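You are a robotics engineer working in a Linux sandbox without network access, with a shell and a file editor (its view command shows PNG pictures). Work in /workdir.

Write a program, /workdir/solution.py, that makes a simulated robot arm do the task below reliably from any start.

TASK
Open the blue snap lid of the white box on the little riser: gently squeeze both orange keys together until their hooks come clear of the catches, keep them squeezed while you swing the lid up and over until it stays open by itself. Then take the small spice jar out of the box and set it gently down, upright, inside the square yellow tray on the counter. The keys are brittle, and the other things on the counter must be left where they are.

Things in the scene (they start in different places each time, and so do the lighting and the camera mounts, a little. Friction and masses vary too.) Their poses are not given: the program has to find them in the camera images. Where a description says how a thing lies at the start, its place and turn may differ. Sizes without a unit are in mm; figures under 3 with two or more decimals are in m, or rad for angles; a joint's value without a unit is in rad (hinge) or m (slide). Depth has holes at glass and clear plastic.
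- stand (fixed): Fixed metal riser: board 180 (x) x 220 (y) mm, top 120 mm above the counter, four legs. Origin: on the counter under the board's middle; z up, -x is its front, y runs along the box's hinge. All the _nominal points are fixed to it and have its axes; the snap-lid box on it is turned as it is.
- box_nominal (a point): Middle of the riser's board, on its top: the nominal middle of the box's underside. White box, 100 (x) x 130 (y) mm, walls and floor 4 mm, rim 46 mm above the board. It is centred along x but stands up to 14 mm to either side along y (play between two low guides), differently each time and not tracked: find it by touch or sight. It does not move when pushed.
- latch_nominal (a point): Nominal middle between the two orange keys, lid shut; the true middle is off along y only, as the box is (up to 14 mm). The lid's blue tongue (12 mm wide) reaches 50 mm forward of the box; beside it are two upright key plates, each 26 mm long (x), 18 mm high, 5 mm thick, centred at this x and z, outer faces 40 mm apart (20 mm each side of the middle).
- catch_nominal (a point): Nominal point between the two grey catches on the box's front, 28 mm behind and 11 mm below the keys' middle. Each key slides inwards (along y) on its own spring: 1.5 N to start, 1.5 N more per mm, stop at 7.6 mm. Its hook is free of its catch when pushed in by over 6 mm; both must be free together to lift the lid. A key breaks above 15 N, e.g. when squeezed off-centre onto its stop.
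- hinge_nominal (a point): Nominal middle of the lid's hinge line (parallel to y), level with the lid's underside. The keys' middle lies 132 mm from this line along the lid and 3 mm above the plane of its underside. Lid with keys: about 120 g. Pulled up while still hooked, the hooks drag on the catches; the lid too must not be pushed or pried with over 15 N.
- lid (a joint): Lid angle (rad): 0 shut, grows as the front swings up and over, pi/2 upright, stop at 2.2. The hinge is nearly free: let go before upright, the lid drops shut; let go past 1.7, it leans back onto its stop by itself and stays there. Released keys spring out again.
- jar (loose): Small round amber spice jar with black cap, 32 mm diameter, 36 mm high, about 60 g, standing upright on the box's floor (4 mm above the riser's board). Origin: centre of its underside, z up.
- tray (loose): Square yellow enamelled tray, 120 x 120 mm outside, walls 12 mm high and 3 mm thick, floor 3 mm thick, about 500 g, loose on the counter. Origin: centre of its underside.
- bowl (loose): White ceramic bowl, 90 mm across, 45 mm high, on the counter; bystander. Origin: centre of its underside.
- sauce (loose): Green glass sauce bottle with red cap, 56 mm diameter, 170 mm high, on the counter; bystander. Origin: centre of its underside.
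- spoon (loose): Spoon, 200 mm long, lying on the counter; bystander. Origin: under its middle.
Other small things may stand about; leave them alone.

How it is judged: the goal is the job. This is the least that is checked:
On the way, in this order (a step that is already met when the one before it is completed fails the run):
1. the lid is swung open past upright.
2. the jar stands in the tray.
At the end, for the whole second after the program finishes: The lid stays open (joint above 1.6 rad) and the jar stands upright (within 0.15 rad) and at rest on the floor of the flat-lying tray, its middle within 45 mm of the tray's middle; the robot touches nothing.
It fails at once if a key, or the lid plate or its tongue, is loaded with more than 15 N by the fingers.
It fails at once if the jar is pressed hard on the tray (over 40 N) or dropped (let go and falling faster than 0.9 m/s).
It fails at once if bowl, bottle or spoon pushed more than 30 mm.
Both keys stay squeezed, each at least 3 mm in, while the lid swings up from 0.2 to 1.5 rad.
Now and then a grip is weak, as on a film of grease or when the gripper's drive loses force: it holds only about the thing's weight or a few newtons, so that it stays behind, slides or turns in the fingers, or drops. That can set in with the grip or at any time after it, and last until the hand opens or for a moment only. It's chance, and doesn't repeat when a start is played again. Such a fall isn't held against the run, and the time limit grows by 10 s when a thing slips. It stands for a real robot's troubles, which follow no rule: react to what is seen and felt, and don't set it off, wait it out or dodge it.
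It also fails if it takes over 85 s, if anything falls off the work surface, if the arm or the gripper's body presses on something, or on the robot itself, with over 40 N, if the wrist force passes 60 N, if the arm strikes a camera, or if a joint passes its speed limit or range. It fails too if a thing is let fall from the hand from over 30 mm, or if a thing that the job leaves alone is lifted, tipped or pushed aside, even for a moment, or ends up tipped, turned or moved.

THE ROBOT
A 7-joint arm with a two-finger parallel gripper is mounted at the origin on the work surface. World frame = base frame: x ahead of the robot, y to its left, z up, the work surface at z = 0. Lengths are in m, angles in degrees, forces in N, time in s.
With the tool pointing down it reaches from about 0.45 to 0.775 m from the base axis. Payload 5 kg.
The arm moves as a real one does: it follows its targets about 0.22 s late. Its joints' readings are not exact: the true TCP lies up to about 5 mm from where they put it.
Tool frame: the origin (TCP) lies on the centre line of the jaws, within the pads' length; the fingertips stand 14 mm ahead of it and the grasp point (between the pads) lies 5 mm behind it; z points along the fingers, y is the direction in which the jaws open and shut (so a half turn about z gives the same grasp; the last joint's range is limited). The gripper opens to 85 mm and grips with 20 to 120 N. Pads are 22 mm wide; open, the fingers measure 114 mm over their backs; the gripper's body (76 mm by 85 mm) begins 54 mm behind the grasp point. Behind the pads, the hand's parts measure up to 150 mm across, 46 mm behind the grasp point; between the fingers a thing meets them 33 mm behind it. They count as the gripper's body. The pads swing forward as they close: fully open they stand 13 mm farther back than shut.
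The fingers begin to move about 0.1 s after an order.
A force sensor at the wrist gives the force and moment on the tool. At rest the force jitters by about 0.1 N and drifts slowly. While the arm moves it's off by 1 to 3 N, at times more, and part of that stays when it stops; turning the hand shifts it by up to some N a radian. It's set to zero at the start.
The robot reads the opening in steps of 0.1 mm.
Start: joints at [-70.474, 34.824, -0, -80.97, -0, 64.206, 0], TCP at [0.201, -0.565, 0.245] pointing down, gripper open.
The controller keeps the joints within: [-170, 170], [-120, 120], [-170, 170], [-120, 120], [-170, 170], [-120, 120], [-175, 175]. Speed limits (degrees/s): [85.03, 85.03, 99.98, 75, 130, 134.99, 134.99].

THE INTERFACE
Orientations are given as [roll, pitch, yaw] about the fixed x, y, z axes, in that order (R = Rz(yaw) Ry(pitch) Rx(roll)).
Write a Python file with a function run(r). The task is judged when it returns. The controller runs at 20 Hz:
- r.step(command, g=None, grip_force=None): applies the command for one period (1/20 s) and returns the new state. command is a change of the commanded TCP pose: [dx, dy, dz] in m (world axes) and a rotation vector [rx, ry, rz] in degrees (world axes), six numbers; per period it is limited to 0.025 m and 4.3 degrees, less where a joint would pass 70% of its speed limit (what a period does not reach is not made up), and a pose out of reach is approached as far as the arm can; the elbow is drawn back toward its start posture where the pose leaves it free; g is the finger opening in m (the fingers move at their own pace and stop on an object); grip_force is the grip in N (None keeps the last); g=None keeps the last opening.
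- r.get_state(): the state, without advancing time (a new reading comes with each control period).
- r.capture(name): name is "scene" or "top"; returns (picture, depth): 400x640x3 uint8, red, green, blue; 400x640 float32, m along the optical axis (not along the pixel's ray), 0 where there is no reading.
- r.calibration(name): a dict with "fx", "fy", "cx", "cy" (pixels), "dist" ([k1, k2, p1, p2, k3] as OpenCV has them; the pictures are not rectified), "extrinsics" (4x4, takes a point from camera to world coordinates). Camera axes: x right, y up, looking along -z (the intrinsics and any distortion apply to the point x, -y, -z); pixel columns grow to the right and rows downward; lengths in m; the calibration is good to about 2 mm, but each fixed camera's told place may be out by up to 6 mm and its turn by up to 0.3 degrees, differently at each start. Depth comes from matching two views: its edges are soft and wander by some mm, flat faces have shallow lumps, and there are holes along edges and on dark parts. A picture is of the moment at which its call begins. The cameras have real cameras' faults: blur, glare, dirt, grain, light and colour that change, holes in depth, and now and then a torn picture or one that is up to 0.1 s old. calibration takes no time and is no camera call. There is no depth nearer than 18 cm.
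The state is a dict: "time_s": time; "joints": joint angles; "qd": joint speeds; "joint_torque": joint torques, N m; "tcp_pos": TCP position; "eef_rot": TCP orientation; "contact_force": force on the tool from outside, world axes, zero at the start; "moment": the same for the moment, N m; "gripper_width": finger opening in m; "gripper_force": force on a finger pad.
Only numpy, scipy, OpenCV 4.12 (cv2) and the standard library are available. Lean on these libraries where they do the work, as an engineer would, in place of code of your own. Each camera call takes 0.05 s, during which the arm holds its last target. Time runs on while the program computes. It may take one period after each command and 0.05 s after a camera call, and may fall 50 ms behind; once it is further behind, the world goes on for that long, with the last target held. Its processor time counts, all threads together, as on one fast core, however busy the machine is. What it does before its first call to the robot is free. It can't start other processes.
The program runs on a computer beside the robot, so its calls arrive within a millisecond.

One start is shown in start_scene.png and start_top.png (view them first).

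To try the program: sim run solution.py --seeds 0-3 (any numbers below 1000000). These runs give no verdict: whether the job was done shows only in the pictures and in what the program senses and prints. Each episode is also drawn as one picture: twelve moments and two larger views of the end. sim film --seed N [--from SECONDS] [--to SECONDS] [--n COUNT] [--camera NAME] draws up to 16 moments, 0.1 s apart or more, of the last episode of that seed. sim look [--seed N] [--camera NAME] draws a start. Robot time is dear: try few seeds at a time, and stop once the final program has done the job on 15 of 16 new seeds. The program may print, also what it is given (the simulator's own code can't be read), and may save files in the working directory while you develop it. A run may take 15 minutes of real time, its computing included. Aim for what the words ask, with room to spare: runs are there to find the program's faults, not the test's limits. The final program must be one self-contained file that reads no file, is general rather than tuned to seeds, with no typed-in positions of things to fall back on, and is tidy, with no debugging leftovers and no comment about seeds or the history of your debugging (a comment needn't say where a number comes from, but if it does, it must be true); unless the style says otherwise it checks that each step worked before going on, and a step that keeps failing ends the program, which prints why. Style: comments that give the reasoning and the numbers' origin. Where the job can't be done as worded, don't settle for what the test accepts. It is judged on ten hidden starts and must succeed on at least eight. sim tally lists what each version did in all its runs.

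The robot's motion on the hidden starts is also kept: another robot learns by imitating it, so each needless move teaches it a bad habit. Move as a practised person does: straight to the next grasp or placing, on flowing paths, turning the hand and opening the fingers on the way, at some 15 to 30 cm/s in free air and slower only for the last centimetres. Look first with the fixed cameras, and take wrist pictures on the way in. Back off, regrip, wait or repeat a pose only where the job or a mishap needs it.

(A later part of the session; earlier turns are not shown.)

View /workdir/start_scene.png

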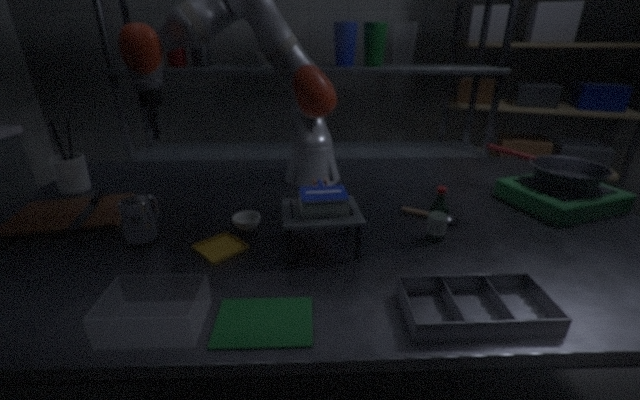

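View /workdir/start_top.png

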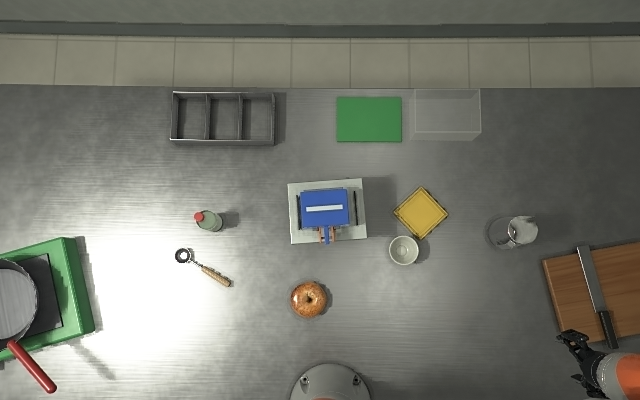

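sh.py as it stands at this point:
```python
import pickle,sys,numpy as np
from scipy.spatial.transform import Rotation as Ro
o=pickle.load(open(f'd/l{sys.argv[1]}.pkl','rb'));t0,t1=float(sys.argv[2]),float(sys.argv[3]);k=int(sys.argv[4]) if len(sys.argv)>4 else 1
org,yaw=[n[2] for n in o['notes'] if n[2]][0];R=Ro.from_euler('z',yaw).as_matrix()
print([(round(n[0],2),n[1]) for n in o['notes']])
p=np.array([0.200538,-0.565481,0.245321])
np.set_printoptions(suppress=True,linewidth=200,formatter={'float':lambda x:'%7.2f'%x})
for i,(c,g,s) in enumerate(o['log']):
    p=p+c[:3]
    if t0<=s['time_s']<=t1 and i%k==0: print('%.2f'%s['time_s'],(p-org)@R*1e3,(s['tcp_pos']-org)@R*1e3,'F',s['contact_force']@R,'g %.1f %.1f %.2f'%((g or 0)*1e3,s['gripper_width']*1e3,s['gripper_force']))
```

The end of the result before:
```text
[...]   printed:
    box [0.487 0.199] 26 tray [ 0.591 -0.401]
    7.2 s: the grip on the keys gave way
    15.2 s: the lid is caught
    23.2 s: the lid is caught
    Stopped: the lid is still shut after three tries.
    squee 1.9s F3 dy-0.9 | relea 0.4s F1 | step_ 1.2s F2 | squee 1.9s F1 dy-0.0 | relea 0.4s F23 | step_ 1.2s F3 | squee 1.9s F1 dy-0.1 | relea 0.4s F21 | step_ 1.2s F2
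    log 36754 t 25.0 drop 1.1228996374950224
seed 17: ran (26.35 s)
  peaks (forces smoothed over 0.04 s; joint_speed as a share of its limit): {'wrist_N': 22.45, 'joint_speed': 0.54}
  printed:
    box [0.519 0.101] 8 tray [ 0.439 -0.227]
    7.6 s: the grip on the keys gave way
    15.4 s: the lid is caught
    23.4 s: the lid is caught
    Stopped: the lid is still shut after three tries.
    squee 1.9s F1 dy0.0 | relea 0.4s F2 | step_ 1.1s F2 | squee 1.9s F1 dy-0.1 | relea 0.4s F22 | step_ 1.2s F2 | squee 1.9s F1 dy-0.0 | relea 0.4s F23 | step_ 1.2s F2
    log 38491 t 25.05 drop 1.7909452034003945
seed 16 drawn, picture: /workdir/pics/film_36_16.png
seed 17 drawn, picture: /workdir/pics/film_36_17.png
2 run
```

```bash
cd /workdir; python3 sh.py 36754 13.8 15.8 | cut -c1-130; python3 sh.py 39539 20 26.5 3| cut -c1-130;  python3 sh.py 39539 30.5 35.5 2| cut -c1-130; python3 sh.py 39539 40.5 42.5 2| cut -c1-130
cat > vk.py <<'E'
import pickle,sys,cv2,numpy as np,solution as S
class F:
    def __init__(s,o): s.o=o;s.i=-1
    def calibration(s,n): return s.o[n]
    def capture(s,n): s.i+=1; return s.o['caps'][s.i][2]
cols=[]
for a in sys.argv[1:]:
    k,n=a.split(':');o=pickle.load(open(f'd/l{k}.pkl','rb'));fr=F(o);cam=S.Camera(fr);s=S.Site(cam);b=s.box
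    fr.i=int(n)*3-1;v=cam.look();im,P=v.image,v.points
    u,w=np.meshgrid(np.arange(.13,-.15,-.0008),np.arange(.12,-.3,-.0012)*1,indexing='ij');u,w=np.meshgrid(np.arange(.13,-.15,-.0009),np.arange(.12,-.3,-.0009),indexing='ij');G=b.plane(u,w,.16)
    t=cam.sample(im,G);t=np.clip(t/np.percentile(t,99)*255,0,255)[...,::-1].astype('u1')
    z=cam.sample(np.nan_to_num(P[...,2]),G);z=cv2.applyColorMap(np.clip((z-.11)/.09*255,0,255).astype('u1'),cv2.COLORMAP_TURBO)
    cols.append(np.vstack([t,z]))
while len(cols)%4: cols.append(0*cols[0])
cv2.imwrite('a.png',np.vstack([np.hstack(cols[i:i+4]) for i in range(0,len(cols),4)]))
E
python3 vk.py 36754:0 36754:1 36754:2 38491:1 38062:2 38062:3 40473:3 41034:2
```

View /workdir/a.png

```text
[(0.0, 'Site'), (0.15, 'box'), (3.95, 'squeeze_keys'), (5.85, 'swing_lid'), (7.2, 'release_keys'), (7.6, 'step_aside'), (10.75, 's
13.80 [ -72.12   -1.08  216.31] [ -76.92   -1.07  200.95] F [   3.84   -0.06   -3.16] g 27.8 27.3 9.55
13.85 [ -70.29   -1.10  220.30] [ -75.77   -1.08  204.45] F [   5.12   -0.12   -3.51] g 27.8 27.8 9.24
13.90 [ -68.22   -1.11  224.35] [ -74.46   -1.09  208.08] F [   5.42   -0.33   -3.49] g 27.8 27.8 9.18
13.95 [ -65.94   -1.13  228.44] [ -72.98   -1.11  211.82] F [   6.13   -0.40   -4.89] g 27.8 27.8 9.17
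14.00 [ -63.41   -1.16  232.56] [ -71.32   -1.12  215.66] F [   6.16    0.09   -5.65] g 27.8 27.8 9.16
14.05 [ -60.65   -1.17  236.67] [ -69.46   -1.14  219.58] F [   6.64   -0.16   -6.02] g 27.8 27.8 9.15
14.10 [ -57.64   -1.18  240.78] [ -67.39   -1.15  223.57] F [   6.80    0.04   -6.17] g 27.8 27.8 9.14
14.15 [ -54.41   -1.20  244.85] [ -65.11   -1.17  227.59] F [   6.79   -0.45   -6.07] g 27.8 27.8 9.14
14.20 [ -50.95   -1.22  248.87] [ -62.61   -1.19  231.65] F [   7.22    0.26   -6.59] g 27.8 27.8 9.14
14.25 [ -47.25   -1.23  252.80] [ -59.89   -1.21  235.71] F [   6.71    0.05   -6.38] g 27.8 27.8 9.13
14.30 [ -43.35   -1.24  256.66] [ -56.94   -1.22  239.76] F [   5.99    0.02   -7.39] g 27.8 27.8 9.13
14.35 [ -39.23   -1.25  260.39] [ -53.75   -1.24  243.78] F [   5.91    0.43   -6.84] g 27.8 27.8 9.13
14.40 [ -34.91   -1.25  264.01] [ -50.35   -1.26  247.75] F [   5.92    0.61   -7.44] g 27.8 27.8 9.12
14.45 [ -30.39   -1.24  267.46] [ -46.71   -1.27  251.65] F [   5.85   -0.16   -7.94] g 27.8 27.8 9.12
14.50 [ -25.67   -1.26  270.73] [ -42.87   -1.28  255.46] F [   5.68    0.79   -8.29] g 27.8 27.8 9.11
14.55 [ -20.79   -1.25  273.81] [ -38.81   -1.28  259.16] F [   5.83    0.06   -8.77] g 27.8 27.8 9.11
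14.60 [ -15.74   -1.26  276.67] [ -34.55   -1.29  262.72] F [   4.50   -0.38   -8.88] g 27.8 27.8 9.11
14.65 [ -10.57   -1.28  279.33] [ -30.11   -1.29  266.09] F [   4.75   -0.20   -8.64] g 27.8 27.8 9.10
14.70 [  -5.29   -1.30  281.76] [ -25.46   -1.31  269.37] F [   4.42   -0.21   -9.07] g 27.8 27.8 9.10
14.75 [   0.10   -1.32  283.95] [ -20.67   -1.32  272.46] F [   4.18   -0.08   -9.04] g 27.8 27.8 9.60
14.80 [   5.55   -1.33  285.89] [ -15.86   -1.34  275.38] F [  -0.19   -0.66   -5.27] g 27.8 27.8 12.63
14.85 [  11.01   -1.37  287.73] [ -11.01   -1.36  278.17] F [  -3.82   -0.43    0.83] g 27.8 27.8 14.66
14.90 [  16.47   -1.39  289.45] [  -6.01   -1.39  280.77] F [  -6.77    0.02    5.43] g 27.8 27.8 16.67
14.95 [  21.90   -1.40  291.06] [  -0.86   -1.41  283.19] F [  -8.38   -0.23    9.82] g 27.8 27.8 18.88
15.00 [  27.31   -1.42  292.55] [   4.42   -1.44  285.42] F [  -8.51   -0.28   11.95] g 27.8 27.8 20.39
15.05 [  17.76   -1.43  289.58] [   9.80   -1.46  287.45] F [  -8.51   -0.59   13.43] g 27.8 27.8 20.74
15.10 [   8.21   -1.43  286.60] [  14.39   -1.47  289.06] F [  -4.98   -0.26   14.97] g 27.8 27.8 20.59
15.15 [   2.51   -1.44  284.82] [  15.86   -1.47  289.46] F [  -5.33   -0.51   16.36] g 27.8 27.8 20.89
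15.20 [   4.42   -1.44  285.42] [  14.29   -1.47  289.00] F [  -4.33   -0.20   22.36] g 27.8 27.8 16.87
15.25 [   4.12   -1.44  284.62] [  11.64   -1.49  288.32] F [  -4.13   -0.29   22.14] g 30.8 27.8 12.97
15.30 [   3.99   -1.44  284.28] [   9.27   -1.50  287.63] F [  -3.33   -0.23   19.88] g 33.8 27.8 11.43
15.35 [   3.98   -1.44  284.26] [   7.51   -1.50  286.86] F [  -3.36   -0.17   16.18] g 36.8 30.7 8.97
15.40 [   3.98   -1.44  284.26] [   6.26   -1.50  286.16] F [  -3.20   -0.24   12.98] g 39.8 33.6 7.33
15.45 [   3.98   -1.44  284.26] [   5.45   -1.50  285.60] F [  -2.17   -0.40    9.54] g 42.8 36.7 5.69
15.50 [   3.98   -1.44  284.26] [   4.92   -1.50  285.15] F [  -1.42   -1.50    5.57] g 45.8 39.7 3.29
15.55 [   3.98   -1.44  284.26] [   4.56   -1.47  284.78] F [  -0.46    0.56    1.55] g 48.8 42.6 1.01
15.60 [   3.98   -1.44  284.26] [   4.35   -1.43  284.55] F [   0.36    0.45   -0.26] g 58.0 45.6 0.06
15.65 [   4.44   -1.43  285.48] [   4.22   -1.43  284.42] F [   0.65    0.40    0.11] g 58.0 48.6 0.00
15.70 [   5.45   -1.37  288.20] [   4.12   -1.43  284.43] F [   0.40    0.34   -0.15] g 58.0 54.7 0.00
15.75 [   6.97   -0.77  292.45] [   4.22   -1.43  284.78] F [   0.40    0.46   -0.46] g 58.0 57.8 0.00
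15.80 [   8.56    2.05  297.65] [   4.57   -1.39  285.82] F [   0.45    0.46   -0.96] g 58.0 58.0 0.00
[(0.0, 'Site'), (0.15, 'box'), (3.75, 'squeeze_keys'), (5.65, 'swing_lid'), (9.35, 'release_keys'), (9.75, 'step_aside'), (11.05, 
20.00 [ -61.71 -257.23   25.00] [ -61.74 -257.17   25.38] F [  -0.42    0.57    7.04] g 20.0 32.7 18.81
20.15 [ -55.92 -260.31   31.58] [ -61.47 -257.31   25.66] F [  -1.86    1.25    1.35] g 20.0 32.4 18.38
20.30 [ -42.61 -267.98   48.12] [ -57.00 -259.68   30.24] F [  -1.37    1.15   -4.45] g 20.0 31.5 20.40
20.45 [ -38.54 -272.90   59.40] [ -47.23 -265.36   42.19] F [   1.00    0.31   -3.54] g 20.0 31.5 20.28
20.60 [ -41.02 -274.93   64.71] [ -41.07 -270.64   53.90] F [   0.53    0.45   -3.40] g 20.0 31.5 19.77
20.75 [ -44.94 -276.05   68.02] [ -40.59 -273.77   61.44] F [   0.38    0.09   -2.91] g 20.0 31.5 19.44
20.90 [ -49.23 -276.79   70.53] [ -43.23 -275.52   65.95] F [   0.45    0.70   -2.98] g 20.0 31.3 19.30
21.05 [ -53.75 -277.31   72.61] [ -47.11 -276.60   69.07] F [   0.17   -0.21   -0.08] g 20.0 31.2 19.94
21.20 [ -58.53 -277.66   74.44] [ -51.49 -277.28   71.35] F [   0.20    0.39   -0.85] g 20.0 31.2 19.92
21.35 [ -63.68 -277.84   76.07] [ -56.19 -277.71   73.21] F [  -0.61   -0.46   -0.55] g 20.0 31.2 19.92
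21.50 [ -68.63 -277.81   77.34] [ -61.23 -277.90   74.80] F [  -0.89   -0.08   -0.57] g 20.0 31.2 19.92
21.65 [ -73.04 -277.61   78.23] [ -66.33 -277.85   76.13] F [  -1.31    0.42   -0.74] g 20.0 31.2 19.91
21.80 [ -77.11 -277.25   78.84] [ -71.08 -277.62   77.17] F [  -0.58    0.80    0.38] g 20.0 31.2 19.91
21.95 [ -80.99 -276.71   79.19] [ -75.45 -277.26   77.88] F [  -0.57    0.18   -0.43] g 20.0 31.2 19.91
22.10 [ -84.83 -275.93   79.25] [ -79.56 -276.75   78.29] F [  -0.74    0.28   -0.33] g 20.0 31.2 19.92
22.25 [ -88.73 -274.72   78.89] [ -83.56 -276.04   78.36] F [  -1.31    0.36   -0.46] g 20.0 31.2 19.92
22.40 [ -92.63 -272.73   77.70] [ -87.61 -274.93   77.93] F [  -0.95    0.01   -0.01] g 20.0 31.2 19.92
22.55 [ -95.70 -269.28   74.85] [ -91.57 -273.18   76.83] F [  -0.37    0.19   -0.08] g 20.0 31.2 19.92
22.70 [ -96.67 -263.67   69.35] [ -94.93 -270.15   74.27] F [  -1.14   -0.37   -0.56] g 20.0 31.2 19.92
22.85 [ -93.48 -251.94   56.72] [ -96.54 -265.06   69.26] F [  -1.64   -0.81    0.50] g 20.0 31.2 19.92
23.00 [ -88.76 -241.56   45.15] [ -94.44 -256.07   60.05] F [  -1.31    0.58   -0.54] g 20.0 31.2 19.92
23.15 [ -85.47 -235.04   37.80] [ -90.38 -245.90   49.63] F [  -1.42   -0.39   -0.16] g 20.0 31.2 19.92
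23.30 [ -83.32 -230.90   33.12] [ -86.86 -238.17   41.29] F [  -0.56    0.10   -1.02] g 20.0 31.2 19.92
23.45 [ -81.94 -228.26   30.14] [ -84.33 -232.96   35.49] F [  -0.92    0.21   -0.63] g 33.0 31.2 19.92
23.60 [ -81.06 -226.58   28.24] [ -82.62 -229.59   31.69] F [  -0.91   -0.03   -0.11] g 33.0 33.0 0.00
23.75 [ -80.49 -225.52   27.03] [ -81.51 -227.43   29.23] F [  -1.06    0.18   -0.30] g 33.0 33.0 0.00
23.90 [ -80.12 -224.82   26.25] [ -80.79 -226.05   27.66] F [  -0.78    0.01    0.11] g 33.0 33.0 0.00
24.05 [ -79.88 -224.35   25.72] [ -80.32 -225.17   26.66] F [  -0.74   -0.21    0.12] g 33.0 33.0 0.00
24.20 [ -79.63 -223.89   25.19] [ -80.00 -224.57   25.98] F [  -0.78   -0.02   -0.15] g 33.0 33.0 0.00
24.35 [ -79.38 -223.42   24.66] [ -79.73 -224.08   25.41] F [  -0.58   -0.03   -0.17] g 33.0 33.0 0.00
24.50 [ -79.13 -222.95   24.13] [ -79.48 -223.60   24.87] F [  -0.56    0.09   -0.11] g 33.0 33.0 0.00
24.65 [ -78.88 -222.48   23.60] [ -79.23 -223.13   24.34] F [  -0.83   -0.07    0.09] g 33.0 33.0 0.00
24.80 [ -78.64 -222.01   23.07] [ -78.98 -222.66   23.80] F [  -0.78    0.04    0.28] g 33.0 33.0 0.00
24.95 [ -78.39 -221.54   22.54] [ -78.74 -222.19   23.27] F [  -1.03    0.10    0.13] g 33.0 33.0 0.00
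25.10 [ -78.14 -221.07   22.01] [ -78.49 -221.72   22.74] F [  -1.06   -0.09   -0.12] g 33.0 33.0 0.00
25.25 [ -77.89 -220.61   21.48] [ -78.24 -221.25   22.21] F [  -0.84   -0.13    0.09] g 33.0 33.0 0.00
25.40 [ -77.64 -220.14   20.95] [ -77.99 -220.79   21.68] F [  -1.01    0.04    0.10] g 33.0 33.0 0.00
25.55 [ -77.39 -219.67   20.41] [ -77.74 -220.32   21.15] F [  -0.89   -0.09   -0.01] g 33.0 33.0 0.00
25.70 [ -77.15 -219.20   19.88] [ -77.49 -219.85   20.62] F [  -0.61   -0.19    0.14] g 33.0 33.0 0.00
25.85 [ -76.90 -218.73   19.35] [ -77.25 -219.38   20.09] F [  -1.01   -0.18   -0.10] g 33.0 33.0 0.02
26.00 [ -76.73 -218.42   19.00] [ -76.96 -218.93   19.62] F [  -2.10   -1.68    5.44] g 34.7 33.0 2.64
26.15 [ -76.73 -218.42   19.00] [ -76.63 -218.62   19.31] F [   0.19   -0.77    0.06] g 54.0 40.5 0.34
26.30 [ -79.61 -224.13   25.95] [ -76.95 -218.85   19.45] F [  -0.65    0.32   -0.41] g 54.0 54.0 0.02
26.45 [ -83.40 -236.02   47.66] [ -78.96 -222.85   24.86] F [  -0.33    0.68   -1.01] g 54.0 54.0 0.00
[(0.0, 'Site'), (0.15, 'box'), (3.75, 'squeeze_keys'), (5.65, 'swing_lid'), (9.35, 'release_keys'), (9.75, 'step_aside'), (11.05, 
30.51 [ -90.14 -226.95   31.96] [ -90.13 -226.75   33.39] F [  -0.90    0.29   -0.05] g 54.0 54.0 0.00
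30.61 [ -90.14 -226.95   31.17] [ -90.13 -226.75   32.40] F [  -0.49    0.10   -0.14] g 54.0 54.0 0.00
30.71 [ -90.14 -226.95   30.37] [ -90.13 -226.74   31.53] F [  -0.60    0.24    0.12] g 54.0 54.0 0.00
30.81 [ -90.14 -226.95   29.58] [ -90.12 -226.74   30.70] F [  -0.83    0.35    0.10] g 54.0 54.0 0.00
30.91 [ -90.14 -226.95   28.79] [ -90.12 -226.74   29.90] F [  -0.69    0.34    0.04] g 54.0 54.0 0.00
31.01 [ -90.14 -226.95   28.00] [ -90.12 -226.74   29.10] F [  -0.73    0.35   -0.17] g 54.0 54.0 0.00
31.11 [ -90.14 -226.95   28.00] [ -90.13 -226.74   28.33] F [  -0.68    0.26   -0.09] g 46.0 54.0 0.00
31.21 [ -90.14 -226.95   28.00] [ -90.14 -226.74   27.83] F [  -0.84    0.34   -0.25] g 38.0 46.2 0.00
31.31 [ -90.14 -226.95   28.00] [ -90.13 -226.75   27.61] F [  -1.01    0.38   -0.36] g 30.0 38.2 0.00
31.41 [ -90.14 -226.95   28.00] [ -90.10 -226.74   27.56] F [  -1.83    0.33    5.81] g 22.0 31.1 20.60
31.51 [ -90.14 -226.95   29.35] [ -90.08 -226.75   27.57] F [  -2.00    0.23    4.89] g 20.0 31.1 20.52
31.61 [ -90.14 -226.95   37.12] [ -90.16 -226.74   28.00] F [  -0.83    0.61   -1.32] g 20.0 31.1 20.06
31.71 [ -90.08 -226.90   51.78] [ -90.24 -226.74   31.33] F [  -1.19    0.14   -1.91] g 20.0 31.1 20.06
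31.81 [ -89.79 -226.66   65.27] [ -90.18 -226.73   39.64] F [  -1.33    0.25   -1.35] g 20.0 31.1 20.06
31.91 [ -89.39 -226.31   72.66] [ -89.88 -226.71   51.25] F [  -0.44    0.01   -0.07] g 20.0 31.1 20.06
32.01 [ -88.90 -225.90   77.80] [ -89.57 -226.61   61.70] F [  -0.20   -0.45    0.27] g 20.0 31.1 20.06
32.11 [ -88.30 -225.38   82.12] [ -89.29 -226.32   69.59] F [  -0.83    0.62   -0.58] g 20.0 31.1 20.06
32.21 [ -87.57 -224.76   85.98] [ -88.90 -225.89   75.58] F [  -0.97    0.37   -0.30] g 20.0 31.1 20.06
32.31 [ -86.71 -224.03   89.55] [ -88.35 -225.35   80.41] F [  -0.87   -0.28   -0.70] g 20.0 31.1 20.06
32.41 [ -85.73 -223.20   92.91] [ -87.65 -224.70   84.57] F [  -0.80   -0.11   -0.49] g 20.0 31.1 20.06
32.51 [ -84.62 -222.25   96.13] [ -86.82 -223.97   88.30] F [  -0.98    0.40   -0.58] g 20.0 31.1 20.06
32.61 [ -83.34 -221.15   99.22] [ -85.84 -223.12   91.77] F [  -1.17    1.10   -0.63] g 20.0 31.1 20.05
32.71 [ -81.79 -219.83  102.15] [ -84.72 -222.16   95.04] F [  -0.40    0.57   -0.89] g 20.0 31.1 20.05
32.81 [ -79.73 -218.07  104.60] [ -83.39 -221.04   98.15] F [   0.64    0.01   -1.11] g 20.0 31.1 20.05
32.91 [ -77.06 -215.80  104.18] [ -81.73 -219.63  100.97] F [  -0.00    0.20   -1.09] g 20.0 31.1 20.05
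33.01 [ -75.73 -214.67  100.39] [ -79.59 -217.84  102.57] F [   0.39    0.32   -0.17] g 20.0 31.1 20.05
33.11 [ -75.06 -214.10   95.66] [ -77.65 -216.13  101.74] F [   0.02   -0.20   -0.80] g 20.0 31.1 20.05
33.21 [ -74.61 -213.71   89.47] [ -76.29 -214.92   98.87] F [   1.47   -0.18   -0.95] g 20.0 31.1 20.05
33.31 [ -74.22 -213.38   78.52] [ -75.40 -214.11   94.34] F [  -0.12    0.14    0.71] g 20.0 31.1 20.05
33.41 [ -74.03 -213.21   65.58] [ -74.73 -213.55   87.12] F [   0.32   -0.14    0.16] g 20.0 31.1 20.05
33.51 [ -73.96 -213.16   55.97] [ -74.24 -213.20   77.06] F [   0.12   -0.35   -0.45] g 20.0 31.1 20.05
33.61 [ -73.94 -213.14   48.83] [ -74.04 -213.08   66.58] F [  -0.58    0.49   -0.96] g 20.0 31.1 20.05
33.71 [ -73.93 -213.13   43.54] [ -73.96 -213.02   57.47] F [   0.25    0.13   -1.13] g 20.0 31.1 20.05
33.81 [ -73.92 -213.12   39.62] [ -73.96 -213.01   50.14] F [   0.07   -0.29   -0.43] g 20.0 31.1 20.05
33.91 [ -73.92 -213.12   36.71] [ -73.95 -212.99   44.50] F [   0.32   -0.17   -0.52] g 31.5 31.1 20.05
34.01 [ -73.92 -213.12   34.55] [ -73.95 -212.97   40.23] F [  -0.36   -0.22   -0.77] g 31.5 31.5 11.43
34.11 [ -73.92 -213.12   32.94] [ -73.95 -212.96   37.03] F [   0.14   -0.19   -0.46] g 31.5 31.5 10.11
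34.21 [ -73.92 -213.12   31.75] [ -73.95 -212.95   34.65] F [  -0.06   -0.27   -1.10] g 31.5 31.5 10.11
34.31 [ -73.92 -213.12   30.88] [ -73.95 -212.94   32.87] F [   0.09   -0.15   -0.88] g 31.5 31.5 10.11
34.41 [ -73.92 -213.12   30.22] [ -73.95 -212.93   31.55] F [   0.19   -0.09   -0.72] g 31.5 31.5 10.11
34.51 [ -73.92 -213.12   29.70] [ -73.94 -212.93   30.58] F [  -0.21    0.16   -1.00] g 31.5 31.5 10.11
34.61 [ -73.92 -213.12   29.21] [ -73.94 -212.92   29.84] F [   0.15    0.15   -0.77] g 31.5 31.5 10.11
34.71 [ -73.92 -213.12   28.71] [ -73.93 -212.92   29.24] F [  -0.02    0.22   -0.65] g 31.5 31.5 10.11
34.81 [ -73.92 -213.12   28.21] [ -73.93 -212.92   28.70] F [   0.07   -0.04   -0.66] g 31.5 31.5 10.11
34.91 [ -73.92 -213.12   27.71] [ -73.93 -212.92   28.19] F [   0.43   -0.15   -0.80] g 31.5 31.5 10.11
35.01 [ -73.92 -213.12   27.22] [ -73.93 -212.92   27.69] F [   0.27    0.04   -0.87] g 31.5 31.5 10.11
35.11 [ -73.92 -213.12   26.72] [ -73.90 -212.92   27.26] F [  -1.60   -0.10    9.23] g 31.5 31.6 10.86
35.21 [ -73.90 -212.92   27.26] [ -73.73 -212.90   27.13] F [  -3.27   -0.42   18.64] g 31.5 31.6 11.52
35.31 [ -73.90 -212.92   27.26] [ -73.66 -212.85   27.16] F [  -2.57   -1.30   16.39] g 54.0 31.6 11.34
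35.41 [ -73.90 -212.92   27.26] [ -73.87 -212.73   26.79] F [  -0.04   -0.19   -0.30] g 54.0 39.0 0.00
[(0.0, 'Site'), (0.15, 'box'), (3.75, 'squeeze_keys'), (5.65, 'swing_lid'), (9.35, 'release_keys'), (9.75, 'step_aside'), (11.05, 
40.51 [ -72.12 -217.81   25.00] [ -71.80 -217.88   24.87] F [  -0.30   -0.22   -0.31] g 42.0 50.2 0.00
40.61 [ -72.12 -217.81   25.00] [ -71.98 -217.72   24.62] F [   0.07   -0.22   -0.23] g 34.0 42.2 0.00
40.71 [ -72.12 -217.81   25.00] [ -72.06 -217.64   24.53] F [   0.19   -0.20   -0.55] g 26.0 34.2 0.00
40.81 [ -72.12 -217.81   25.00] [ -72.10 -217.62   24.57] F [  -0.19   -0.48    2.00] g 20.0 31.2 21.29
40.91 [ -69.78 -219.86   28.11] [ -72.07 -217.64   24.61] F [  -0.47    0.14    0.23] g 20.0 31.2 21.19
41.01 [ -63.87 -225.12   36.08] [ -71.24 -218.38   25.65] F [  -0.62    0.24   -1.56] g 20.0 31.2 21.12
41.11 [ -56.00 -233.15   48.09] [ -68.20 -221.03   29.70] F [  -1.04    0.73   -1.96] g 20.0 31.2 21.12
41.21 [ -52.99 -239.41   57.03] [ -62.77 -226.17   37.30] F [  -0.04    0.22   -1.30] g 20.0 31.2 21.12
41.31 [ -53.98 -243.08   61.86] [ -57.72 -232.36   46.09] F [   0.54   -0.87   -1.05] g 20.0 31.2 21.07
41.41 [ -55.23 -243.91   62.58] [ -55.12 -237.65   53.69] F [   0.28    0.19   -0.77] g 20.0 31.8 3.81
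41.51 [ -56.55 -240.52   56.25] [ -54.70 -241.08   58.58] F [   0.23   -0.03    0.73] g 20.0 30.7 24.23
41.61 [ -58.61 -235.76   47.47] [ -55.33 -241.33   58.51] F [  -0.43   -0.22    0.73] g 20.0 30.7 24.24
41.71 [ -60.37 -232.18   40.97] [ -56.70 -239.05   53.83] F [  -0.66   -0.74   -0.35] g 20.0 30.7 24.24
41.81 [ -61.88 -229.50   36.19] [ -58.38 -235.73   47.45] F [   0.32    0.37   -0.92] g 20.0 30.7 24.24
41.91 [ -63.14 -227.51   32.69] [ -60.04 -232.56   41.54] F [  -0.08   -0.22   -0.89] g 20.0 30.7 24.24
42.01 [ -64.18 -226.02   30.13] [ -61.53 -229.93   36.76] F [  -0.10   -0.40   -0.95] g 31.6 30.7 24.24
42.11 [ -65.02 -224.92   28.26] [ -62.86 -227.84   33.04] F [  -0.10    0.19   -1.55] g 31.6 31.6 5.77
42.21 [ -65.70 -224.09   26.88] [ -63.97 -226.20   30.45] F [   1.75   -1.10   12.09] g 31.6 31.6 5.98
42.31 [ -63.97 -226.20   30.45] [ -64.63 -225.17   29.16] F [   1.13   -1.11   13.11] g 31.6 31.6 6.82
42.41 [ -63.97 -226.20   30.45] [ -64.29 -225.55   29.45] F [  -0.31    0.12    0.98] g 54.0 31.6 6.09
```

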